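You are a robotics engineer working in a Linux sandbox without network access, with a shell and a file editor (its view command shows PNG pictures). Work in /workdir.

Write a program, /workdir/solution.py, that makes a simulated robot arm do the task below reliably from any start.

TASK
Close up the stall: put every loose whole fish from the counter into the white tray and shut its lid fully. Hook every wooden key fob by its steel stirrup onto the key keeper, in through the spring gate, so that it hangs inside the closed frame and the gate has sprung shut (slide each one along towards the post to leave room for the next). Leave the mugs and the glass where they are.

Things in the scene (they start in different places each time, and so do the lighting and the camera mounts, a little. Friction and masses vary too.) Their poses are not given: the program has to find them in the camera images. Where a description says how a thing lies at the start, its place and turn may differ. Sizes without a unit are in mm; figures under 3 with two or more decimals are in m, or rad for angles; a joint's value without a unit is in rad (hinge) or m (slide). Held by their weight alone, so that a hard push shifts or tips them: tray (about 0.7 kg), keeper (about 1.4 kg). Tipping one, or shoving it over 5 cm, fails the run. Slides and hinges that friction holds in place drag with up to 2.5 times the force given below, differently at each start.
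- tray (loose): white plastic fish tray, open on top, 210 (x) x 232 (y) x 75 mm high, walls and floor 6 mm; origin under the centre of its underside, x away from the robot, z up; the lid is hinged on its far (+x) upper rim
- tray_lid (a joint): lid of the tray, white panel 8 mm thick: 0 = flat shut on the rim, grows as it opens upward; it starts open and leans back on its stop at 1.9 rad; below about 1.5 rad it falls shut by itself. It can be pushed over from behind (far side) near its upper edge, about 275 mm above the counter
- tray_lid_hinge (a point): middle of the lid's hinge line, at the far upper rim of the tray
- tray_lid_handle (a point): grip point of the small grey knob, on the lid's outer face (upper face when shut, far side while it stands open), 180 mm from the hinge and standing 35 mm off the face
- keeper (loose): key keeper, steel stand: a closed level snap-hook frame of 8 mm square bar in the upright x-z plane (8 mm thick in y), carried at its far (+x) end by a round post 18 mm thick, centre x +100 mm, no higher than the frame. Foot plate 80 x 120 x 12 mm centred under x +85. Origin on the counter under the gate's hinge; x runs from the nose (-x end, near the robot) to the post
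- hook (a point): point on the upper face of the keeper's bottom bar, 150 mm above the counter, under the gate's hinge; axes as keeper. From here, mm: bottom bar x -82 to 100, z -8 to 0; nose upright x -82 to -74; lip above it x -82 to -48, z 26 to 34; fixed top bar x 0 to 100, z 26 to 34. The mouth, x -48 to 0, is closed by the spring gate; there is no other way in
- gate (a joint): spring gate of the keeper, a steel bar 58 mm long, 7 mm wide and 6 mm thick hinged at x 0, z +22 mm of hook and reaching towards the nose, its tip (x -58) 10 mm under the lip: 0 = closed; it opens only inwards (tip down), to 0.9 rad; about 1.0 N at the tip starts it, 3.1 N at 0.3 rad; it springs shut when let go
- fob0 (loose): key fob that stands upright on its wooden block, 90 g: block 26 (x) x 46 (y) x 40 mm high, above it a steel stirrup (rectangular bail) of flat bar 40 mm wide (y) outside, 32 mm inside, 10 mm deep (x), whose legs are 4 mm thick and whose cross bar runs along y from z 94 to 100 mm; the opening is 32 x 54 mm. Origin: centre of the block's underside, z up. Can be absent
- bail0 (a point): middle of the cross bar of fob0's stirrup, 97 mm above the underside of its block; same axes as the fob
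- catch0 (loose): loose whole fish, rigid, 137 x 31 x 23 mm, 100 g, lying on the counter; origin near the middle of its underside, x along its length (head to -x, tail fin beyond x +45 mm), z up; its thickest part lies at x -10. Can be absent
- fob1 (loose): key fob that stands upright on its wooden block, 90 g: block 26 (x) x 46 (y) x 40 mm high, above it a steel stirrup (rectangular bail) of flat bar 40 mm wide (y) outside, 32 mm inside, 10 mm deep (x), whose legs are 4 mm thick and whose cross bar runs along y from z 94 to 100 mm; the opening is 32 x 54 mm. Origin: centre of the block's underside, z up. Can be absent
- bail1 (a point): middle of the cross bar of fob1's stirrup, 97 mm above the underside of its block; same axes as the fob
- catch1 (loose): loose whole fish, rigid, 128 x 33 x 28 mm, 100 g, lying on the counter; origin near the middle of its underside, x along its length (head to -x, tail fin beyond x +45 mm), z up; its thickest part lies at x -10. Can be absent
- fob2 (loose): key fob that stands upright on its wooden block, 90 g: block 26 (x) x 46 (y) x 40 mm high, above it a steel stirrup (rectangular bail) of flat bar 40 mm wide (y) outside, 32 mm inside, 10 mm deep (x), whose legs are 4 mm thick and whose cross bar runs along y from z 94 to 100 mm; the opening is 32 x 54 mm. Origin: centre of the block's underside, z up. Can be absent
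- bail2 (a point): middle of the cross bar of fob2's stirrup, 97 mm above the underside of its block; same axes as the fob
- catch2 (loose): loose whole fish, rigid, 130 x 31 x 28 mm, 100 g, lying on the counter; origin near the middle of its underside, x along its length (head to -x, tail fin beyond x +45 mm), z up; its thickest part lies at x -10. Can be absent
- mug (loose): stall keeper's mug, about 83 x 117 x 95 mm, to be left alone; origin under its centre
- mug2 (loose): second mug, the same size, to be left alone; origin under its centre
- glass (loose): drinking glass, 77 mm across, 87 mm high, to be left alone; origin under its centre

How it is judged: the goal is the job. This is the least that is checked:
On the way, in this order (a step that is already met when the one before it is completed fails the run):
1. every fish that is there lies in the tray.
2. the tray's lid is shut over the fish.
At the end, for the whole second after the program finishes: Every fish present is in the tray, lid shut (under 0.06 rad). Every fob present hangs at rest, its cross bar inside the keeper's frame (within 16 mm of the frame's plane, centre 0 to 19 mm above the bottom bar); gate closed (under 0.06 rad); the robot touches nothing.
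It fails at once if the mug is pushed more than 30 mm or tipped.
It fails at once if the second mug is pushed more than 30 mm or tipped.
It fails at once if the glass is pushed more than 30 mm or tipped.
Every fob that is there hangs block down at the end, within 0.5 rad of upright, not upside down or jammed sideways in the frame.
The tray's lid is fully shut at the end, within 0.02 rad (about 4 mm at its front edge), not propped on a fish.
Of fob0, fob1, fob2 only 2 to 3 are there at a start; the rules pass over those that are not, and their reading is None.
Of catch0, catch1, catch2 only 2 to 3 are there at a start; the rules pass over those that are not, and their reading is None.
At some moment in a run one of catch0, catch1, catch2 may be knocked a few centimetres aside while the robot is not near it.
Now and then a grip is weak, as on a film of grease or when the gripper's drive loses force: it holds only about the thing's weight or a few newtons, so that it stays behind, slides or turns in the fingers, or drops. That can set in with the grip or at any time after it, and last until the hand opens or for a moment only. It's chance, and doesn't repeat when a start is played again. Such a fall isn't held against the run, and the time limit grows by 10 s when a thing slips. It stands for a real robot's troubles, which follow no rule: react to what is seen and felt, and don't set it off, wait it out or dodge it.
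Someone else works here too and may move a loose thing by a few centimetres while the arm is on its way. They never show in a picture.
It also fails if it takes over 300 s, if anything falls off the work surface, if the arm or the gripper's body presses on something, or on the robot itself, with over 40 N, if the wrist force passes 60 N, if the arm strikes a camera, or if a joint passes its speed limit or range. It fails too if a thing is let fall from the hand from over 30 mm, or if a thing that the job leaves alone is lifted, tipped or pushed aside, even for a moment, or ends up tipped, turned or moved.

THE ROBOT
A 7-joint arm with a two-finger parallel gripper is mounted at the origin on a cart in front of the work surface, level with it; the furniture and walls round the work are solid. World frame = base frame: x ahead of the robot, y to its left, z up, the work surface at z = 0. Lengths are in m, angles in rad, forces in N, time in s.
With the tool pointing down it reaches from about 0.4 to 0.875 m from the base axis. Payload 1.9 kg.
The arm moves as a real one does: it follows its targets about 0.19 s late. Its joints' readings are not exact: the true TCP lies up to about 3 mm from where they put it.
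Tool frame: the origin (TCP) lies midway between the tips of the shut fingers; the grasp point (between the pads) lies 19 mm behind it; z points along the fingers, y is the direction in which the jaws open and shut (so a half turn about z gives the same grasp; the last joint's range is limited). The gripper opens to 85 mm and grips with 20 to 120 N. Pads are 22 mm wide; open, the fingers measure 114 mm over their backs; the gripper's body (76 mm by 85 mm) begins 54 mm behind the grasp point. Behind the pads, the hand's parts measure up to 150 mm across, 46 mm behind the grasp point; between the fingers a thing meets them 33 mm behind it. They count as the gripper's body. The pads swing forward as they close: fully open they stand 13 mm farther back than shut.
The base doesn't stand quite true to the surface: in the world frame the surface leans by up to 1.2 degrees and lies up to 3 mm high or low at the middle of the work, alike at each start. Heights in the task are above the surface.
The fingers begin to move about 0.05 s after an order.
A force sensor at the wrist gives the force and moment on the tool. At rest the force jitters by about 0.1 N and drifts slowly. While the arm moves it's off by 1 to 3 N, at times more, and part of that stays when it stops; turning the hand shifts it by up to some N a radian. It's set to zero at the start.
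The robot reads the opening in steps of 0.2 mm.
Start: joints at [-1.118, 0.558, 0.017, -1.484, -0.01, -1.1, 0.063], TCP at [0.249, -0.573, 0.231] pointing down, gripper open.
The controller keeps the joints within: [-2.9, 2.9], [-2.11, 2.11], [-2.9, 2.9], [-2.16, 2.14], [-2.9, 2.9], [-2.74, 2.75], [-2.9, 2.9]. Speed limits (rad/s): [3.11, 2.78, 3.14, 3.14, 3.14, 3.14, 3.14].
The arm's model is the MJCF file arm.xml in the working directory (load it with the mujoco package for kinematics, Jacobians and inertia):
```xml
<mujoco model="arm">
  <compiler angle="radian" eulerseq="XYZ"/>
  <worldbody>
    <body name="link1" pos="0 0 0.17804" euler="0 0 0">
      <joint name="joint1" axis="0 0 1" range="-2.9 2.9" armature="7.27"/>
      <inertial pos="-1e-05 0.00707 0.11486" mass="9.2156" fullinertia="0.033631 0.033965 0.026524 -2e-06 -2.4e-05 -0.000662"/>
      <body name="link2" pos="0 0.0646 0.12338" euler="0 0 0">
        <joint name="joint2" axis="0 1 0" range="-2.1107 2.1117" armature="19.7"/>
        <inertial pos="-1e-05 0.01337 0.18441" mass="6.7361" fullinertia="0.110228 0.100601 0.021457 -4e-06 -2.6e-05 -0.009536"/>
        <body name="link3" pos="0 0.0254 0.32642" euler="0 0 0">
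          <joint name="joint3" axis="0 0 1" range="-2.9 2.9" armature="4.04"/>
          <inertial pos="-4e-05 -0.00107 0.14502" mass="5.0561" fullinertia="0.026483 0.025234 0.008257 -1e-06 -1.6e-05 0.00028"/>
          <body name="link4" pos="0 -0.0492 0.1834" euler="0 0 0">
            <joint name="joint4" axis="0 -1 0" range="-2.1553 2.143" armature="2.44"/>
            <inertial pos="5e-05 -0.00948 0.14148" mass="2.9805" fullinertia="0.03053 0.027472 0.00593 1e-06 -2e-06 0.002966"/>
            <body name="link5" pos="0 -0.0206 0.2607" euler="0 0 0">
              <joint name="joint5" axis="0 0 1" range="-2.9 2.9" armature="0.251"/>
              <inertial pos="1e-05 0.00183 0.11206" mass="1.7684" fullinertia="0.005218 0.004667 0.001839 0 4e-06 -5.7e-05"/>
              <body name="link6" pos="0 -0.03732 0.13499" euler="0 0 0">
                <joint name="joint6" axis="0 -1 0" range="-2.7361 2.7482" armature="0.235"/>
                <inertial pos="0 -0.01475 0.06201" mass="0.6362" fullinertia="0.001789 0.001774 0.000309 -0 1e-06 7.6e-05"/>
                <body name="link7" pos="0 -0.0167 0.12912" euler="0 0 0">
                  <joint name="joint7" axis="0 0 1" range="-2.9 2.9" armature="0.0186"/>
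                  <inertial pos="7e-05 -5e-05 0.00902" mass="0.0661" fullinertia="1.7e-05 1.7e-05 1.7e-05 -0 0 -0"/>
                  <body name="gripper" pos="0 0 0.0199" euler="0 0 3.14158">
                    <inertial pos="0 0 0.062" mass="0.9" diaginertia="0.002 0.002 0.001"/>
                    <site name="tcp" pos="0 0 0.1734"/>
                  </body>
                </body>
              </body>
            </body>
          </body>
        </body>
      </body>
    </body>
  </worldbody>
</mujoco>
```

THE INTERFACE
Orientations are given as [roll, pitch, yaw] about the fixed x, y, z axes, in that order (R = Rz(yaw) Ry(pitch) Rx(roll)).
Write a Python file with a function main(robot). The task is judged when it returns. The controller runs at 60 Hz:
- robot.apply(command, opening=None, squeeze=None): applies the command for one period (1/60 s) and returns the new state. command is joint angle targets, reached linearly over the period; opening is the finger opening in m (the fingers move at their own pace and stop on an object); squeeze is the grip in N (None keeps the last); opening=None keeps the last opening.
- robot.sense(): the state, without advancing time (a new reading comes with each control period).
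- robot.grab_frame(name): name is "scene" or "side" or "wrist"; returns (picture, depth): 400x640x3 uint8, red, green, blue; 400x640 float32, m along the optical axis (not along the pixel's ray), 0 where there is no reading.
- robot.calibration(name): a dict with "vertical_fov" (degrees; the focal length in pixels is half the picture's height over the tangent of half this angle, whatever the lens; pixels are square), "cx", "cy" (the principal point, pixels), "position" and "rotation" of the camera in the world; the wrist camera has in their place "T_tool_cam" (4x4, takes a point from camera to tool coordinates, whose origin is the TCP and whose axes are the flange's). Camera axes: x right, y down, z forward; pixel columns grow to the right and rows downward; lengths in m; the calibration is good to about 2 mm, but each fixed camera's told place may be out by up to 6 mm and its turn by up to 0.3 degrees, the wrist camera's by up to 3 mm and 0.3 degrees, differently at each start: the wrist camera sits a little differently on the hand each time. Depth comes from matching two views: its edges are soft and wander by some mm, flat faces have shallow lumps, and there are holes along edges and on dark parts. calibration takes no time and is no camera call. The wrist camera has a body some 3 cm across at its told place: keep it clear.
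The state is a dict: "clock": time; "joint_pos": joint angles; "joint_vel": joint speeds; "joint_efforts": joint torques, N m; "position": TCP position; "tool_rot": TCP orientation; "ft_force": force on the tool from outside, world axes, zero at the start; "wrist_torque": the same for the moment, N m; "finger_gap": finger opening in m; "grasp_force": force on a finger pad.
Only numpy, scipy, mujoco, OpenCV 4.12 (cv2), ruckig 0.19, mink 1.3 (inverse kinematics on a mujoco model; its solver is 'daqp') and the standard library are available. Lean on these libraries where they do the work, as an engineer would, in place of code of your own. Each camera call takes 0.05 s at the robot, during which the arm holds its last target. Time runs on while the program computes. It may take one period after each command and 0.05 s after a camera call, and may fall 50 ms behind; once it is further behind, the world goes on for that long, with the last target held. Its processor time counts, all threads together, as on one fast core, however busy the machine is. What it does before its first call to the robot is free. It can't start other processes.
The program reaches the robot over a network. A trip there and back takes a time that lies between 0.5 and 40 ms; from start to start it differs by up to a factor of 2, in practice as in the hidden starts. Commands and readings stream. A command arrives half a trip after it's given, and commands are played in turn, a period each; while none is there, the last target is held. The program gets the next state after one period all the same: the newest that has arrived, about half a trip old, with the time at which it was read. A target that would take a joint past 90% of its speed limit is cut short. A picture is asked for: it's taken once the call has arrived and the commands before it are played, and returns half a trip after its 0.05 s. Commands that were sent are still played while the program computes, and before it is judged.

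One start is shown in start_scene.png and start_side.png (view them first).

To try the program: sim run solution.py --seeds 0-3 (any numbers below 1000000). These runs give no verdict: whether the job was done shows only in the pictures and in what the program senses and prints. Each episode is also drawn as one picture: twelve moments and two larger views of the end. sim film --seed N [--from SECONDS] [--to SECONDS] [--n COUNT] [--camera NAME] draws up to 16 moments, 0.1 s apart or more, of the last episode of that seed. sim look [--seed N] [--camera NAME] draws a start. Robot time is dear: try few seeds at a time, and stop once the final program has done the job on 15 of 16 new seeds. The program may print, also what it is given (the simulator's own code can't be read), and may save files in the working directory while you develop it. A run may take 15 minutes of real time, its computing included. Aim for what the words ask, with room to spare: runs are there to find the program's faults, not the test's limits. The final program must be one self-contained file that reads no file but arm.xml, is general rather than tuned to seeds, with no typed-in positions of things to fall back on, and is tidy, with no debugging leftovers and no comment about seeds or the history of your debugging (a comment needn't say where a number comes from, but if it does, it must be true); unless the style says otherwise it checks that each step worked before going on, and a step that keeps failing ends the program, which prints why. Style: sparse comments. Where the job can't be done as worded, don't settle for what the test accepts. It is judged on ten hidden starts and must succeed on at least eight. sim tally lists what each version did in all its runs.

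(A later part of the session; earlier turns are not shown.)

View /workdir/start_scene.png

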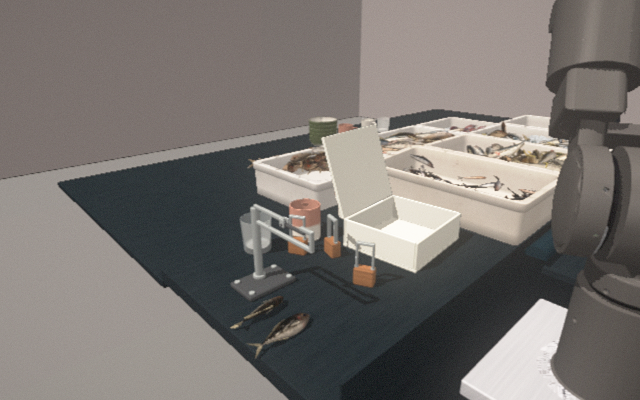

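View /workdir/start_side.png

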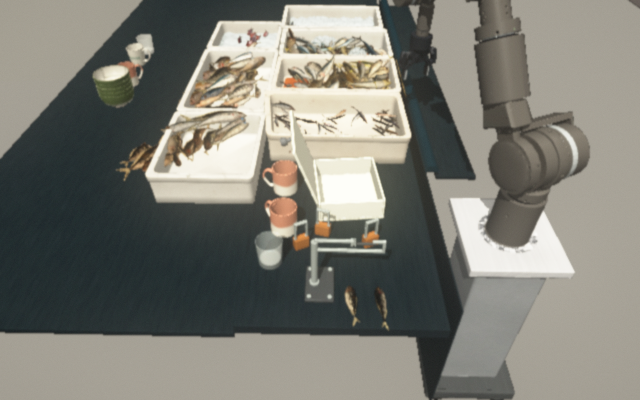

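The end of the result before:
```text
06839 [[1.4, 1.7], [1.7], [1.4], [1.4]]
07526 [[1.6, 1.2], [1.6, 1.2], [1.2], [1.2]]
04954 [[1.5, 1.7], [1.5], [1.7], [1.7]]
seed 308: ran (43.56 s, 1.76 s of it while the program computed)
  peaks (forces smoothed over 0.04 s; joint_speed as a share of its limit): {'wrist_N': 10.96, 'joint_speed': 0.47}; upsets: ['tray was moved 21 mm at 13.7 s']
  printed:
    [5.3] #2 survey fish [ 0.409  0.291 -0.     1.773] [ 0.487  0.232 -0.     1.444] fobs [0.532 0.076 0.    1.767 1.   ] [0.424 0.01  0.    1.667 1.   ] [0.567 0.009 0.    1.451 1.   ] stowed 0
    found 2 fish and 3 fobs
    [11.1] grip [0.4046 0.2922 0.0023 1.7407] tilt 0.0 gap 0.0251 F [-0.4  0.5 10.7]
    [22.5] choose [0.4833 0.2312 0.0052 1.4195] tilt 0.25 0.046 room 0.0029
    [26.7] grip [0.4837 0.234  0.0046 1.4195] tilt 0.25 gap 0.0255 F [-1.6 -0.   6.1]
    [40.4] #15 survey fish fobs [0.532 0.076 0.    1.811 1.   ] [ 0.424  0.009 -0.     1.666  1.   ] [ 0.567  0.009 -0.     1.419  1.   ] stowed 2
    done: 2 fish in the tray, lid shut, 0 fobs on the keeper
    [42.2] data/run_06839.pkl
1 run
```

```bash
cd /workdir && awk 'length>120' solution.py; wc -l solution.py; md5sum solution.py; sim run solution.py --seeds 400-407 2>&1 | tail -120
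```

```text
1268 solution.py
909952524ba484b84c0699ca30b000a8  solution.py
seed 400: ran (151.92 s, 4.14 s of it while the program computed)
  peaks (forces smoothed over 0.04 s; joint_speed as a share of its limit): {'wrist_N': 14.06, 'joint_speed': 0.59}; upsets: ['catch0 knocked at 61.5 s']
  printed:
    found 2 fish and 3 fobs
    101 s, hooking the fobs: the grip went weak
    117 s, hooking the fobs: the grip went weak
    done: 2 fish in the tray, lid shut, 3 fobs on the keeper
seed 401: ran (116.18 s, 2.35 s of it while the program computed)
  peaks (forces smoothed over 0.04 s; joint_speed as a share of its limit): {'wrist_N': 15.35, 'joint_speed': 0.51}; upsets: ['catch0 was moved 19 mm at 8.3 s']
  printed:
    found 3 fish and 1 fobs
    done: 3 fish in the tray, lid shut, 2 fobs on the keeper
seed 402: ran (115.8 s, 2.5 s of it while the program computed)
  peaks (forces smoothed over 0.04 s; joint_speed as a share of its limit): {'wrist_N': 14.08, 'joint_speed': 0.53}; upsets: ['catch0 was moved 20 mm at 6.6 s']
  printed:
    found 3 fish and 2 fobs
    done: 3 fish in the tray, lid shut, 2 fobs on the keeper
seed 403: ran (105.72 s, 1.77 s of it while the program computed)
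  peaks (forces smoothed over 0.04 s; joint_speed as a share of its limit): {'wrist_N': 21.43, 'joint_speed': 0.53}; upsets: ['catch0 was moved 28 mm at 6.9 s', 'catch0 knocked at 8.3 s']
  printed:
    found 2 fish and 2 fobs
    done: 2 fish in the tray, lid shut, 2 fobs on the keeper
seed 404: ran (105.63 s, 1.94 s of it while the program computed)
  peaks (forces smoothed over 0.04 s; joint_speed as a share of its limit): {'wrist_N': 16.46, 'joint_speed': 0.5}; upsets: ['catch0 was moved 27 mm at 7.7 s', 'catch0 knocked at 63.8 s']
  printed:
    found 2 fish and 2 fobs
    done: 2 fish in the tray, lid shut, 2 fobs on the keeper
seed 405: ran (124.97 s, 2.7 s of it while the program computed)
  peaks (forces smoothed over 0.04 s; joint_speed as a share of its limit): {'wrist_N': 12.42, 'joint_speed': 0.5}; upsets: ['catch2 knocked at 61.1 s']
  printed:
    found 3 fish and 2 fobs
    90 s, hooking the fobs: it is no longer where it was seen
    98 s, hooking the fobs: it is no longer where it was seen
    106 s, hooking the fobs: it is no longer where it was seen
    115 s, hooking the fobs: it is no longer where it was seen
    123 s, hooking the fobs: it is no longer where it was seen
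    stopped: hooking the fobs failed 5 times in a row, last because it is no longer where it was seen
seed 406: ran (130.81 s, 2.43 s of it while the program computed)
  peaks (forces smoothed over 0.04 s; joint_speed as a share of its limit): {'wrist_N': 13.97, 'joint_speed': 0.5}; upsets: ['catch2 knocked at 24.7 s']
  printed:
    found 3 fish and 3 fobs
    done: 3 fish in the tray, lid shut, 3 fobs on the keeper
seed 407: ran (128.43 s, 2.64 s of it while the program computed)
  peaks (forces smoothed over 0.04 s; joint_speed as a share of its limit): {'wrist_N': 22.18, 'joint_speed': 0.48}; upsets: ['catch1 knocked at 48.2 s']
  printed:
    found 3 fish and 3 fobs
    done: 3 fish in the tray, lid shut, 3 fobs on the keeper
seed 400 drawn, picture: /workdir/pics/film_84_400.png
seed 401 drawn, picture: /workdir/pics/film_84_401.png
seed 402 drawn, picture: /workdir/pics/film_84_402.png
seed 403 drawn, picture: /workdir/pics/film_84_403.png
seed 404 drawn, picture: /workdir/pics/film_84_404.png
seed 405 drawn, picture: /workdir/pics/film_84_405.png
seed 406 drawn, picture: /workdir/pics/film_84_406.png
seed 407 drawn, picture: /workdir/pics/film_84_407.png
8 run
```

View /workdir/pics/film_84_405.png

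```bash
cd /workdir && sed -n 1,640p solution.py
```

```bash
cd /workdir && sed -n 640,1000p solution.py
```

```bash
cd /workdir && sed -n 1000,1270p solution.py; cat dev/log.py dev/r.py
```

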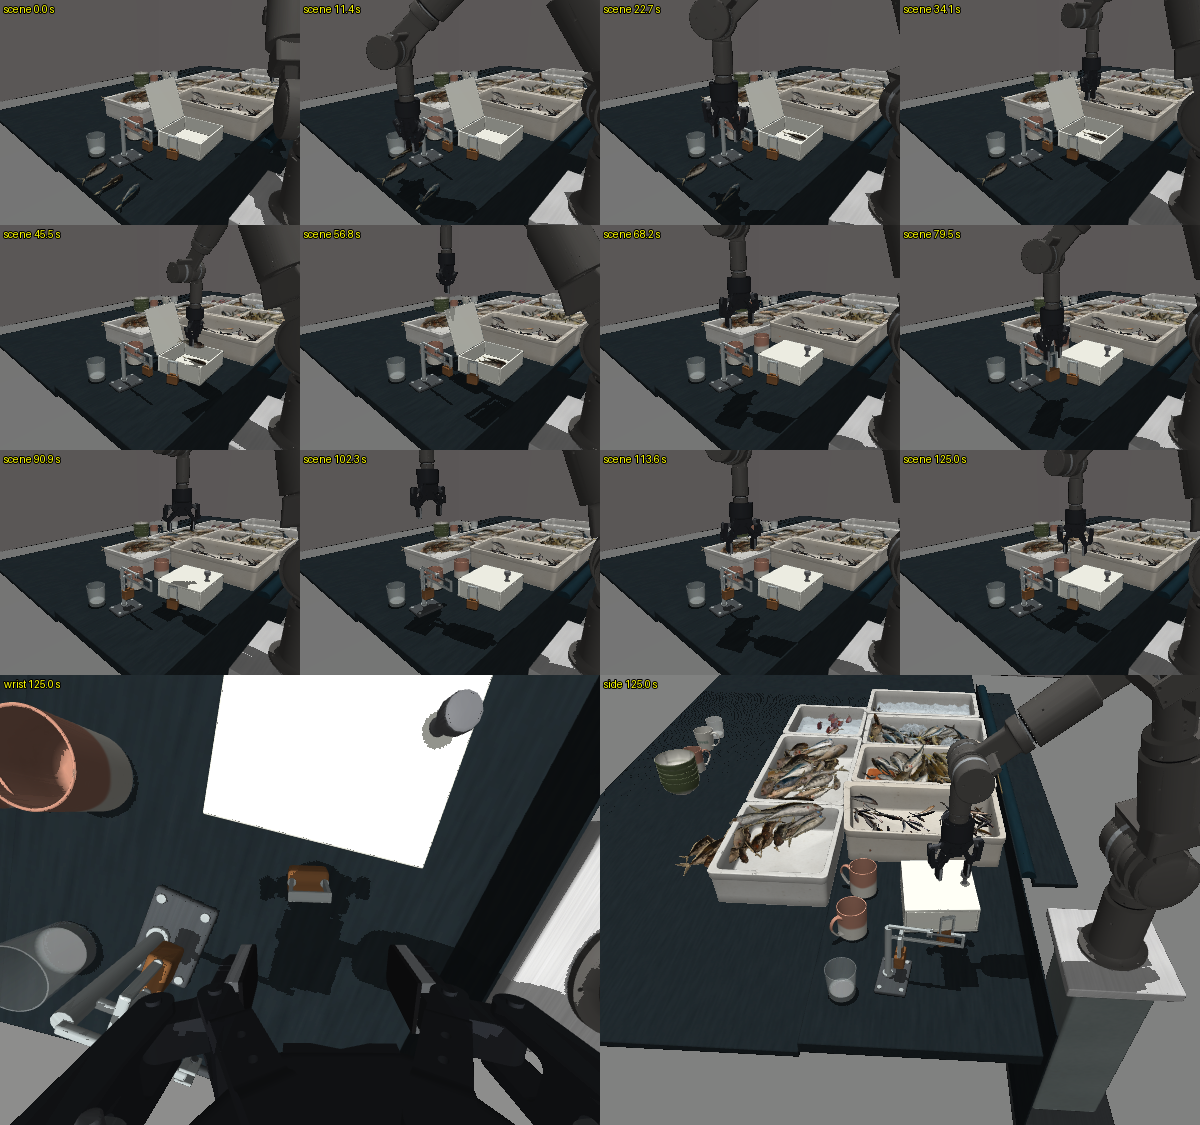

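```text
"""Close up the stall: fish into the tray, lid shut, key fobs onto the keeper.

Poses are 4x4 matrices in the counter's frame: the world frame levelled so that z is the
height above the counter. Everything is measured with the wrist camera just before it is used.
"""
import contextlib
import itertools

import cv2
import mink
import mujoco
import numpy as np
from ruckig import InputParameter, Ruckig, Trajectory
from scipy import ndimage
from scipy.optimize import least_squares
from scipy.spatial.transform import Rotation

DT = 1 / 60
MM = 1e-3
WORK_LO, WORK_HI = np.array([0.27, -0.33]), np.array([0.80, 0.40])
TRAVEL_Z = 0.225  # fingertips clear of the keeper
CARRY_Z = 0.21  # a held fob clear of the other fobs and the lid's knob
CLEAR_Z = 0.29  # a held fob or a leaning hand clear of the keeper
HIGH_Z = 0.33  # fingertips clear of the open lid
SURVEY = (0.52, -0.13, 0.36), (0.59, 0.11, 0.36), (0.55, 0.28, 0.33)  # viewpoints that cover the work area
AMPLE = 0.010  # room round the hand beyond which more is no better
SHOULDER_Y, SHOULDER_Z, SHOULDER_SLOPE = 0.058, -0.067, 0.35  # top face of an open finger, tool frame
JAW_SLACK = 0.024
TIME_LIMIT = 285

# Shapes are lists of boxes, each [low corner, high corner].
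FOB = MM * np.array([
    [[-13, -23, 0], [13, 23, 40]],
    [[-5, -20, 94], [5, 20, 100]],
    [[-5, -20, 40], [5, -16, 94]],
    [[-5, 16, 40], [5, 20, 94]]])
KEEPER = MM * np.array([
    [[-82, -4, 142], [100, 4, 184]],
    [[91, -9, 0], [109, 9, 184]],
    [[45, -60, 0], [125, 60, 14]]])
HANGING = MM * np.array([[[-110, -45, 50], [110, 45, 200]]])
OPEN_LID = MM * np.array([[[145, -116, -1], [220, 116, 1]]])
FISH = MM * np.array([[[-80, -18, 0], [80, 18, 35]]])
FISH_VOLUME = 46e-6
TRAY_HALF = MM * np.array([105, 116])
RIM_Z, WALL, LID_LENGTH, LID_THICK = 0.075, 0.006, 0.210, 0.008
HOOK_Z, GATE_TOP, FRAME_TOP, LIP_END = 0.150, 0.175, 0.184, -0.048
BAR_UNDERSIDE = 0.094
LID_SHUT, GATE_SHUT = 0.016, 0.05
FOBS_AT_MOST = 3

# The cross bar's way in: places along the keeper, and heights of its underside above the bottom bar.
BEFORE_NOSE, MOUTH, PAST_GATE, LAST_SLOT, SLOT_PITCH = -0.112, -0.038, -0.0655, 0.070, 0.032
OVER_LIP, UNDER_LIP, INSIDE, PASSING = 0.040, 0.016, 0.010, 0.005


class Failed(Exception):
    """A step did not work."""


class NoRoom(Failed):
    """The hand can't get at a thing."""


# ---------------------------------------------------------------- geometry

def pose(x=0.0, y=0.0, z=0.0, roll=0.0, pitch=0.0, yaw=0.0):
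    T = np.eye(4)
    T[:3, :3] = Rotation.from_euler("xyz", [roll, pitch, yaw]).as_matrix()
    T[:3, 3] = x, y, z
    return T


def down(x, y, z, yaw=0.0):
    return pose(x, y, z, roll=np.pi, yaw=yaw)


def at_height(T, z):
    T = T.copy()
    T[2, 3] = z
    return T


def inv(T):
    return np.linalg.inv(T)


def local(T, points):
    return (points - T[:3, 3]) @ T[:3, :3]


def yaw_of(T):
    return np.arctan2(T[1, 0], T[0, 0])


def apart(A, B):
    """Distance and angle between two poses."""
    return (np.linalg.norm(A[:3, 3] - B[:3, 3]),
            Rotation.from_matrix(A[:3, :3].T @ B[:3, :3]).magnitude())


def between(values, lo, hi):
    return (values > lo) & (values < hi)


def thin(points, count):
    return points[::len(points) // count + 1]


def distance(boxes, points):
    """Signed distance from each point to the nearest box."""
    d = np.maximum(boxes[:, None, 0] - points, points - boxes[:, None, 1])
    return (np.linalg.norm(np.maximum(d, 0), axis=2) + np.minimum(d.max(axis=2), 0)).min(axis=0)


def refine(residual, points, T, free):
    """Robust fit of the pose T, moved along the named axes, to the points near its surface."""
    for reach in (8 * MM, 3 * MM):
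        near = thin(points[abs(residual(local(T, points))) < reach], 900)
        if len(near) < 20:
            break

        def moved(v, start=T):
            return start @ pose(**dict(zip(free, v)))

        def cost(v):
            return np.r_[residual(local(moved(v), near)), 0.02 * v] / MM

        T = moved(least_squares(cost, np.zeros(len(free)), loss="cauchy", f_scale=reach / MM / 3,
                                x_scale="jac", max_nfev=15).x)
    return T


def sparse(points, size=3 * MM):
    keys = np.round(points / size).astype(np.int64) @ [1 << 40, 1 << 20, 1]
    return points[np.unique(keys, return_index=True)[1]]


def without(points, boxes, poses):
    for T in poses:
        p = local(T, points)
        near = np.flatnonzero((abs(p[:, :2]) < abs(boxes).max() + 0.01).all(axis=1))
        points = np.delete(points, near[distance(boxes, p[near]) < 5 * MM], axis=0)
    return points


def cells(points, size):
    """Grid indices of points in the work area, and an empty grid."""
    index = tuple(((points[:, :2] - WORK_LO) / size).astype(int).T)
    return index, np.zeros(((WORK_HI - WORK_LO) / size).astype(int) + 1, np.float32)


def clusters(points, size=4 * MM, least=40):
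    index, grid = cells(points, size)
    grid[index] = 1
    labels = ndimage.label(grid, np.ones((3, 3)))[0][index]
    return [points[labels == k] for k in np.flatnonzero(np.bincount(labels) >= least)]


def in_work_area(points):
    return ((points[:, :2] > WORK_LO) & (points[:, :2] < WORK_HI)).all(axis=1)


# ---------------------------------------------------------------- perception

def tool_points(depth, calibration):
    """Points of a wrist depth picture in the tool frame, less its soft edges, and their pixels."""
    focal = depth.shape[0] / 2 / np.tan(np.radians(calibration["vertical_fov"]) / 2)
    kernel = np.ones((3, 3), np.uint8)
    spread = cv2.dilate(depth, kernel) - cv2.erode(np.where(depth > 0, depth, 9), kernel)
    row, col = np.nonzero(between(depth, 0.05, 0.9) & (spread < 0.003 + 0.03 * depth))
    z = depth[row, col]
    rays = np.c_[(col - calibration["cx"]) / focal * z, (row - calibration["cy"]) / focal * z, z]
    return local(inv(calibration["T_tool_cam"]), rays), row, col


def camera_height_error(points):
    """How much too far along the tool the camera sees things, from the open fingers' sloping shoulders."""
    levels = []
    for side in (1, -1):
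        x, y, z = (points * [1, side, 1]).T
        z = (z + SHOULDER_SLOPE * (y - SHOULDER_Y))[(abs(x) < 0.008) & (abs(y - SHOULDER_Y) < 0.004)]
        z = z[abs(z - SHOULDER_Z) < 0.008]
        if len(z) < 50:
            raise Failed("the fingers are not in sight")
        densest = z[(abs(z - z[:, None]) < MM).sum(axis=1).argmax()]
        levels.append(z[abs(z - densest) < 1.5 * MM].mean())
    return np.mean(levels) - SHOULDER_Z


class View:
    """One wrist picture as points, without the hand itself."""

    def __init__(self, picture, depth, calibration, tool, gap):
        in_tool, row, col = tool_points(depth, calibration)
        x, y, z = abs(in_tool[:, 0]), abs(in_tool[:, 1]), in_tool[:, 2]
        hand = (y < 0.09) & (((x < 0.05) & (z < -0.06))
                             | ((x < 0.028) & (z < 0.006) & (y > gap / 2 - 0.005)))
        points = local(inv(tool), in_tool)
        keep = ~hand & (points[:, 2] > -0.03)
        hue, saturation, value = cv2.cvtColor(picture, cv2.COLOR_RGB2HSV)[row[keep], col[keep]].T
        self.tool, self.all, self.calibration = tool, points[keep], calibration
        self.brown = between(hue, 7, 21) & (saturation > 125) & (value > 30)
        self.sort()

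    def sort(self):
        raised = self.all[:, 2] > 0.007
        work = raised & in_work_area(self.all)
        self.obstacles, self.points, self.wood = self.all[raised], self.all[work], self.all[work & self.brown]

    def shows_whole(self, T):
        """Whether a pose lies well clear of the picture's far edge, which would cut a thing off."""
        _, y, z = local(self.tool @ self.calibration["T_tool_cam"], T[:3, 3])
        return -y / z < 0.83 * np.tan(np.radians(self.calibration["vertical_fov"]) / 2)

    def counter_level(self, T):
        """Apparent height of the counter round a pose."""
        low = self.all[abs(self.all[:, 2]) < 4 * MM]
        near = low[np.linalg.norm(low[:, :2] - T[:2, 3], axis=1) < 0.06, 2]
        return np.median(near) if len(near) > 50 else 0.0

    def aside(self, points):
        return abs(points[..., 1] - self.tool[1, 3])

    def level(self, counter):
        self.tool, self.all = inv(counter) @ self.tool, local(counter, self.all)
        self.sort()


def find_counter(points):
    """Pose of the counter's surface: the lowest large plane in the work area."""
    points = thin(points[in_work_area(points) & (abs(points[:, 2]) < 0.02)], 6000)
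    if len(points) < 500:
        raise Failed("the counter is not in sight")
    A = np.c_[points[:, :2], np.ones(len(points))]
    triples = np.random.default_rng(0).integers(len(points), size=(200, 3))
    planes = (np.linalg.pinv(A[triples]) @ points[triples, 2, None])[..., 0]
    height = points[:, 2] - planes @ A.T
    plane = planes[np.argmax((abs(height) < 2 * MM).sum(1) - 3 * (height < -3 * MM).sum(1))]
    for _ in range(3):
        on = abs(A @ plane - points[:, 2]) < 2.5 * MM
        plane = np.linalg.lstsq(A[on], points[on, 2], rcond=None)[0]
    return pose(z=plane[2], roll=plane[1], pitch=-plane[0])


def rim_offset(points):
    return (abs(points[:, :2]) - (TRAY_HALF - WALL / 2)).max(axis=1)


def find_tray(points):
    """Pose of the open tray, from its rim."""
    rim = points[between(points[:, 2], RIM_Z - 5 * MM, RIM_Z + 5 * MM)]
    size, radius = 4 * MM, 42
    index, grid = cells(rim, size)
    grid[index] = 1
    offsets = np.mgrid[-radius:radius + 1, -radius:radius + 1, :1].reshape(3, -1).T * size
    best = (0, None)
    for yaw in np.arange(-0.6, 0.61, 0.03):
        ring = abs(rim_offset(local(pose(yaw=yaw), offsets))) < size
        score = cv2.filter2D(grid, -1, ring.reshape(2 * radius + 1, -1).astype(np.float32) / ring.sum(),
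                             borderType=cv2.BORDER_CONSTANT)
        if score.max() > best[0]:
            centre = WORK_LO + (np.array(np.unravel_index(score.argmax(), score.shape)) + 0.5) * size
            best = score.max(), pose(*centre, yaw=yaw)
    if best[0] < 0.3:
        raise Failed("the tray is not in sight")
    return refine(rim_offset, rim, best[1], ("x", "y", "yaw"))


def over_tray(tray, points, margin):
    return (abs(local(tray, points)[:, :2]) < TRAY_HALF + margin).all(axis=1)


def lid_angle(tray, points):
    """Angle of the lid, from its outer face when nearly shut and its inner face when open."""
    p = local(tray @ pose(TRAY_HALF[0], 0, RIM_Z), points)
    p = p[between(abs(p[:, 1]), 0.03, 0.09) & between(np.hypot(p[:, 0], p[:, 2]), 0.04, 0.18)]
    angles = np.arctan2(p[:, 2], -p[:, 0])
    on_lid = between(angles, -0.02, 2.1)
    if on_lid.sum() < 200:
        raise Failed("the lid is not in sight")
    if np.median(angles[on_lid]) > 0.5:
        return np.median(angles[on_lid])
    return np.arctan(np.polyfit(-p[on_lid, 0], p[on_lid, 2], 1)[0])


def find_keeper(points):
    """Pose of the keeper, from the line of its top and a step at one end of its mouth."""
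    top = points[between(points[:, 2], GATE_TOP - 5 * MM, FRAME_TOP + 6 * MM)]
    if len(top) < 60:
        raise Failed("the keeper is not in sight")
    best = (0, None)
    for yaw in np.arange(-0.8, 0.8, 0.02):
        across = local(pose(yaw=yaw), top)[:, 1]
        counts, edges = np.histogram(across, np.arange(-1.2, 1.2, 2 * MM))
        counts = ndimage.uniform_filter1d(counts.astype(float), 5)
        if counts.max() > best[0]:
            best = counts.max(), pose(yaw=yaw) @ pose(y=edges[counts.argmax()] + MM)
    T = best[1]
    for _ in range(2):
        p = local(T, top)
        slope, offset = np.polyfit(*p[abs(p[:, 1]) < 7 * MM, :2].T, 1)
        T = T @ pose(y=offset, yaw=np.arctan(slope))
    p = local(T, points[between(points[:, 2], GATE_TOP - 5 * MM, FRAME_TOP + 0.016)])
    stirrups = np.unique(p[between(abs(p[:, 1]), 0.012, 0.024), 0].round(3), return_counts=True)
    x, _, z = p[abs(p[:, 1]) < 2.5 * MM].T
    bare = (abs(x[:, None] - stirrups[0][stirrups[1] >= 3]) > 4 * MM).all(axis=1)
    x, z = x[bare], z[bare]
    if len(x) < 60:
        raise Failed("the keeper is not in sight")
    high = z > np.percentile(z, 85) - 4.5 * MM
    origins = np.arange(x.min() - 0.02, x.max() + 0.06, MM)
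    s = x - origins[:, None]
    origin = origins[(between(s, -0.083, 0.11) & (between(s, LIP_END, 0) != high)).sum(axis=1).argmax()]
    for end, outwards in ((LIP_END, -1), (0.0, 1)):
        s = outwards * (x - origin - end)
        bar, gate = high & (abs(s) < 0.02), ~high & (abs(s) < 0.02)
        if min(bar.sum(), gate.sum()) < 8:
            continue
        steps = np.sort(s[bar])
        step = steps[((s[bar] < steps[:, None]).sum(axis=1) + (s[gate] >= steps[:, None]).sum(axis=1)).argmin()]
        if (abs(s[gate] - step) < (2.5 if end else 6) * MM).any():
            return T @ pose(x=origin + outwards * step, z=np.median(z[bar]) - FRAME_TOP)
    raise Failed("the keeper's mouth is not in sight")


def gate_angle(keeper, points):
    p = local(keeper, points)
    p = p[(abs(p[:, 1]) < 3 * MM) & between(p[:, 0], -0.045, -0.02)
          & between(p[:, 2], HOOK_Z + 4 * MM, GATE_TOP + 4 * MM)]
    if len(p) < 8:
        raise Failed("the gate is not in sight")
    return np.median(np.arctan2(GATE_TOP - p[:, 2], -p[:, 0]))


def find_hung_fobs(keeper, points):
    """(x, height of the underside above the bottom bar) of each cross bar on the keeper, post first."""
    p = local(keeper, points)
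    p = p[between(abs(p[:, 1]), 0.0105, 0.024) & between(p[:, 0], -0.09, 0.09)
          & between(p[:, 2], HOOK_Z, FRAME_TOP + 0.014)]
    p = p[np.argsort(-p[:, 0])]
    bars = []
    for bar in np.split(p, np.flatnonzero(np.diff(p[:, 0]) < -5 * MM) + 1):
        if len(bar) >= 25:
            top = np.percentile(bar[:, 2], 80)
            bars.append((bar[bar[:, 2] > top - 3 * MM, 0].mean(), top - 0.006 - HOOK_Z))
    return bars


def fob_surface(points):
    return distance(FOB, points)


def fob_guesses(points, wood):
    """Sets of rough fob poses: one set for each upright cross bar and for each patch of wood."""
    for bar in clusters(points[between(points[:, 2], 0.094, 0.106)], least=20):
        centre, sides, angle = cv2.minAreaRect(bar[:, :2].astype(np.float32))
        if 0.028 < max(sides) < 0.05 and min(sides) < 0.018:
            yield [pose(*centre, yaw=np.radians(angle + 90 * k)) for k in range(2)]
    rests = (0.02, pose()), (0.013, pose(pitch=np.pi / 2)), (0.023, pose(roll=np.pi / 2))
    for patch in clusters(wood):
        top = np.percentile(patch[:, 2], 90)
        face = patch[patch[:, 2] > top - 8 * MM, :2]
        centre, sides, angle = cv2.minAreaRect(face.astype(np.float32))
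        if 0.025 < max(sides) < 0.065:
            yield [pose(*centre, top - half, yaw=np.radians(angle + 90 * k)) @ rest @ pose(z=-0.02)
                   for half, rest in rests for k in range(4)]


def find_fobs(points, wood):
    """Poses of the fobs that stand or lie among the points."""
    fobs = []
    for guesses in fob_guesses(points, wood):
        block = (guesses[0] @ pose(z=0.02))[:3, 3]
        if any(fob_surface(local(F, block[None]))[0] < 0 for F in fobs):
            continue
        near = thin(points[np.linalg.norm(points - block, axis=1) < 0.095], 4000)
        T = max(guesses, key=lambda G: (abs(fob_surface(local(G, near))) < 3 * MM).sum())
        free = ("x", "y", "z", "yaw") if standing(T) else ("x", "y", "z", "roll", "pitch", "yaw")
        T = refine(fob_surface, near, T, free)
        on_block = (abs(distance(FOB[:1], local(T, wood))) < 2.5 * MM).sum()
        on_bar = (abs(distance(FOB[1:2], local(T, near))) < 2.5 * MM).sum()
        if on_block >= 30 and on_bar >= 5 and all(apart(T, F)[0] > 0.02 for F in fobs):
            fobs.append(T)
    return fobs


def standing(fob):
    return fob[2, 2] > 0.9


def find_held_fob(view, expected):
    """Pose in the tool frame of the fob between the pads, which leave it free in x, z and pitch."""
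    p = local(view.tool, view.points)
    p = p[between(abs(p[:, 1]), 0.008, 0.015) & (np.linalg.norm(p, axis=1) < 0.12)]
    sample = thin(p, 300)
    bar = expected @ pose(z=0.097)
    guesses = [bar @ pose(x=x, z=z, pitch=pitch) @ pose(z=-0.097) for x, z, pitch in itertools.product(
        (0, -0.006, 0.006), (0, -0.007, 0.007, -0.014, 0.014), (0, -0.1, 0.1, -0.2, 0.2, -0.35, 0.35))]
    T = max(guesses, key=lambda G: (abs(fob_surface(local(G, sample))) < 3 * MM).sum())
    T = refine(fob_surface, p, T, ("x", "z", "pitch"))
    seen = [(abs(distance(FOB[k:k + 1], local(T, p))) < 2 * MM).sum() for k in (0, 1)]
    return T if min(seen) >= 30 else None


def find_fish(points):
    """Poses of the fish-shaped lumps among the points: centre of bulk, x towards the tail, underside."""
    index, tall = cells(points, 3 * MM)
    for vessel in clusters(points[between(points[:, 2], 0.058, 0.11)], 8 * MM, least=15):
        outline = np.array(cells(vessel, 3 * MM)[0][::-1], np.int32).T.copy()
        cv2.fillConvexPoly(tall, cv2.convexHull(outline), 1)
    low = points[(points[:, 2] < 0.058) & ~ndimage.binary_dilation(tall, iterations=2)[index]]
    fish = []
    pending = [(lump, 0.009) for lump in clusters(low[low[:, 2] > 0.009], 3 * MM)]
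    while pending:
        lump, level = pending.pop()
        index, grid = cells(lump, 3 * MM)
        np.maximum.at(grid, index, lump[:, 2])
        xy, heights = WORK_LO + (np.argwhere(grid) + 0.5) * 3 * MM, grid[grid > 0]
        if len(xy) * (3 * MM) ** 2 < (11e-4 if level < 0.01 else 6e-4):
            continue
        top = np.percentile(heights, 97)
        weights = np.maximum(heights - (top - 0.022), 1e-4)
        axis = np.linalg.eigh(np.cov(xy.T, aweights=weights))[1][:, 1]
        centre = np.average(xy, axis=0, weights=weights)
        if np.sum(((xy - centre) @ axis) ** 3) < 0:
            axis = -axis
        T = pose(*centre, max(0, top - 0.032), yaw=np.arctan2(axis[1], axis[0]))
        length, width = np.ptp(local(T, lump)[:, :2], axis=0)
        off_axis = abs((xy - T[:2, 3]) @ T[:2, 1])
        ridge = np.percentile(heights[off_axis < 4 * MM], 70) if off_axis.min() < 4 * MM else 0
        flank = np.median(heights[off_axis > np.percentile(off_axis, 75)])
        if width > 0.045 or length > 0.16:
            # Things that touch come apart higher up.
            pending += [(part, level + 0.004) for part in clusters(lump[lump[:, 2] > level + 0.004], 3 * MM)]
        elif length > max(0.055, 2 * width) and width > 0.012 and ridge > max(0.017, flank + 2 * MM):
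            fish.append(T)
    return fish


def tray_contents(tray, points):
    """Points of what lies in the tray, in the tray's frame, and the number of fish they amount to."""
    p = local(tray, points[over_tray(tray, points, -WALL - 4 * MM)])
    p = p[p[:, 2] < RIM_Z]
    floor = np.percentile(p[:, 2], 25)
    p = p[p[:, 2] > floor + 6 * MM] + [0, 0, WALL - floor]
    index, grid = cells(local(inv(tray), p), 3 * MM)
    np.maximum.at(grid, index, p[:, 2] - WALL)
    return p, grid.sum() * (3 * MM) ** 2 / FISH_VOLUME


def nearest(found, expected):
    close = [T for T in found if apart(T, expected)[0] < 0.07]
    if not close:
        raise Failed("it is no longer where it was seen")
    return min(close, key=lambda T: apart(T, expected)[0])


def gather(views, find, shape):
    """Each thing once, as seen in the view most nearly over it."""
    sightings = [(view.aside(T[:3, 3]), T) for view in views for T in find(view)]
    things = []
    for aside, T in sorted(sightings, key=lambda sighting: sighting[0]):
        core = (T @ pose(z=0.02))[None, :3, 3]
        if aside < 0.25 and all(distance(shape, local(known, core))[0] > 0 for known in things):
            things.append(T)
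    return things


def fish_overhang(view):
    """How far the held fish reaches down past the fingertips."""
    p = local(view.tool, view.points)
    p = p[(abs(p[:, 1]) < 0.02) & (np.linalg.norm(p - [0, 0, -0.01], axis=1) < 0.1)]
    if len(p) < 100:
        raise Failed("the fish is not in the hand")
    return np.percentile(p[:, 2], 99)


# ---------------------------------------------------------------- grasps

def hand_boxes(opening):
    """The hand in the tool frame, drawn out backwards so that it covers the approach as well."""
    inner, back = opening / 2, -0.33
    boxes = [[[-0.040, -0.045, back], [0.040, 0.045, -0.073]],
             [[-0.020, -0.068, back], [0.020, 0.068, -0.075]],
             [[0.030, -0.030, back], [0.090, 0.012, -0.122]],
             [[-0.055, -0.055, back], [0.055, 0.055, -0.170]]]
    for half, thick, front in ((0.012, 0.015, 0.0), (0.020, 0.036, -0.040)):
        boxes += [[[-half, inner, back], [half, inner + thick, front]],
                  [[-half, -inner - thick, back], [half, -inner, front]]]
    return np.array(boxes)


def backed_off(T):
    return T @ pose(z=-0.07)


def clearance(T, opening, obstacles):
    """Room left round the open hand on its way from above to the pose T."""
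    boxes = hand_boxes(opening)
    corners = np.array([c for box in boxes[:4] for c in itertools.product(*box.T)])
    room = local(inv(T), corners)[:, 2].min()
    stops = [T] if T[2, 2] < -0.99 else [T] + [pose(z=z) @ backed_off(T) for z in np.arange(0.03, 0.18, 0.03)]
    for stop in stops:
        p = local(stop, obstacles)
        p = p[(abs(p[:, :2]) < 0.11).all(axis=1) & (p[:, 2] < 0.02)]
        if len(p) > 3:
            room = min(room, np.partition(distance(boxes, p), 2)[2])
    return room


def fish_grasp(along, tilt, flip):
    """Tool pose in the fish's frame: across its body, the fingertips just off the counter."""
    return pose(along, 0, 0.0025 + 0.011 * abs(tilt), pitch=tilt, yaw=flip) @ down(0, 0, 0)


def fish_grasps(fish):
    options = []
    for flip, tilt, along, opening in itertools.product(
            (0, np.pi), (0, 0.25, -0.25), (0, 0.006, -0.011, -0.022), (0.062, 0.046)):
        T = fish @ fish_grasp(along, tilt, flip)
        penalty = 0.015 * abs(tilt) + 0.15 * abs(along) + 0.02 * (0.062 - opening)
        options.append((T, opening, penalty + 0.0005 * abs(yaw_of(T) - 0.5)))
    return options


def ways_to_move_fish(fish):
    """As ways_to_move_fob: grasps that lean too far to go into the tray."""
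    for lean, along, side, flip in itertools.product((0.4, 0.6, 0.8), (-0.005, -0.018), (1, -1), (0, np.pi)):
        hold = fish_grasp(along, side * lean, flip)
        yield fish @ hold, 0.028, pose(z=MM) @ hold, fish_grasp(0, 0, 0)


def fob_grasp(tilt):
    """Tool pose in the fob's frame: from above, the pads on the outside of the stirrup's legs."""
    return pose(z=BAR_UNDERSIDE, pitch=tilt) @ down(0, 0, -0.018)


def fob_grasps(fob):
    options = []
    for flip, tilt, opening in itertools.product((0, np.pi), (0, 0.15, 0.3), (0.064, 0.052)):
        T = fob @ pose(yaw=flip) @ fob_grasp(tilt)
        options.append((T, opening, 0.012 * tilt + 0.02 * (0.064 - opening) + 0.0005 * abs(yaw_of(T) + 0.5)))
    return options


def lying_grasp(half_height, along, lean, flip):
    """Tool pose relative to a fallen fob's block (x towards the stirrup), the fingertips off the counter."""
    depth = min(0.014, (half_height - 0.002 - 0.011 * abs(np.sin(lean))) / np.cos(lean))
    return pose(x=along, pitch=lean) @ down(0, 0, -depth, flip)


def ways_to_move_fob(fob):
    """(grasp, width, tool pose on setting down, next grasp), the last two relative to the new place.

    A fallen fob is stood up by gripping it with the hand leaning one way and setting it down leaning
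    the other. The last resort is to lay it down again where that can be done.
    """
    if standing(fob):
        for lean, across, side, flip in itertools.product((0, 0.45, 0.7, 0.85), (0, 1), (1, -1), (0, np.pi)):
            turn = pose(yaw=flip + across * np.pi / 2)
            hold = turn @ fob_grasp(side * lean)
            yield fob @ hold, 0.01 if across else 0.04, pose(z=MM) @ hold, fob_grasp(0)
        return
    lying = pose(*(fob @ pose(z=0.02))[:3, 3], yaw=np.arctan2(fob[1, 2], fob[0, 2]))
    flat = abs(fob[2, 0]) > abs(fob[2, 1])
    half = 0.013 if flat else 0.023
    holds = [(0.0, 0.046), (0.052, 0.04)] if flat else [(0.0, 0.026)]
    upright = pose(z=0.021, pitch=-np.pi / 2), pose(yaw=0 if flat else np.pi / 2) @ fob_grasp(0)
    laid = pose(z=half + MM), pose(z=half) @ lying_grasp(half, 0, np.pi / 4, 0)
    for leans, (rest, next_grasp) in (((45, 30, 15), upright), ((0, -20, 20, -40, 40), laid)):
        for lean, (along, width), flip in itertools.product(np.radians(leans), holds, (0, np.pi)):
            hold = lying_grasp(half, along, lean, flip)
            yield lying @ hold, width, rest @ hold, next_grasp


# ---------------------------------------------------------------- arm

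class Arm:
    JOINT_SPEED = 2.0

    def __init__(self, robot):
        self.robot = robot
        model = mujoco.MjModel.from_xml_path("arm.xml")
        model.jnt_range[[2, 4]] = [-1.1, 1.1], [-1.9, 1.9]  # elbow up, wrist never flipped
        self.configuration = mink.Configuration(model)
        self.tcp = mink.FrameTask("tcp", "site", position_cost=1.0, orientation_cost=0.5, lm_damping=1e-4)
        self.posture = mink.PostureTask(model, cost=np.array([0, 0, 0.004, 0, 0.001, 0, 0]) + 1e-4)
        self.posture.set_target(np.array([0, 0.4, 0, -1.6, 0, -1.1, 0]))
        self.limits = [mink.ConfigurationLimit(model, min_distance_from_limits=0.04)]
        self.calibration = dict(robot.calibration("wrist"))
        self.counter = np.eye(4)
        self.state = robot.sense()
        self.q = np.array(self.state["joint_pos"])
        self.squeeze = 0.0
        self.held = None  # finger gap on the thing in the hand
        self.trail = []  # poses it has been carried through

    @property
    def gap(self):
        return self.state["finger_gap"]

    @property
    def weak(self):
        return self.state["grasp_force"] < 0.5 * self.squeeze

    @property
    def tool(self):
        return self.forward(self.q)

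    def forward(self, q):
        self.configuration.update(q)
        return inv(self.counter) @ self.configuration.get_transform_frame_to_world("tcp", "site").as_matrix()

    def follow(self, q, goal, fractions):
        """Joint angles along the straight line to the goal, or None if the arm can't stay on it."""
        start = self.forward(q)
        yaws = yaw_of(start), yaw_of(goal)
        leans = [Rotation.from_matrix((pose(yaw=-yaw) @ T)[:3, :3]) for yaw, T in zip(yaws, (start, goal))]
        f = np.asarray(fractions)[:, None]
        line = np.tile(np.eye(4), (len(f), 1, 1))
        line[:, :3, 3] = start[:3, 3] + f * (goal - start)[:3, 3]
        line[:, :3, :3] = (Rotation.from_euler("z", yaws[0] + f * (yaws[1] - yaws[0])) * leans[0]
                           * Rotation.from_rotvec(f * (leans[0].inv() * leans[1]).as_rotvec())).as_matrix()
        path = []
        for T in self.counter @ line:
            self.tcp.set_target(mink.SE3.from_matrix(T))
            for _ in range(12):
                step = mink.solve_ik(self.configuration, [self.tcp, self.posture], 1.0, "daqp",
                                     damping=1e-4, limits=self.limits)
                self.configuration.integrate_inplace(step, 1.0)
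                error = np.linalg.norm(self.tcp.compute_error(self.configuration) * [1, 1, 1, 0.2, 0.2, 0.2])
                if error < 0.2 * MM:
                    break
            if error > 2 * MM:
                return None
            path.append(self.configuration.q)
        return np.array(path)

    def can_reach(self, goals):
```

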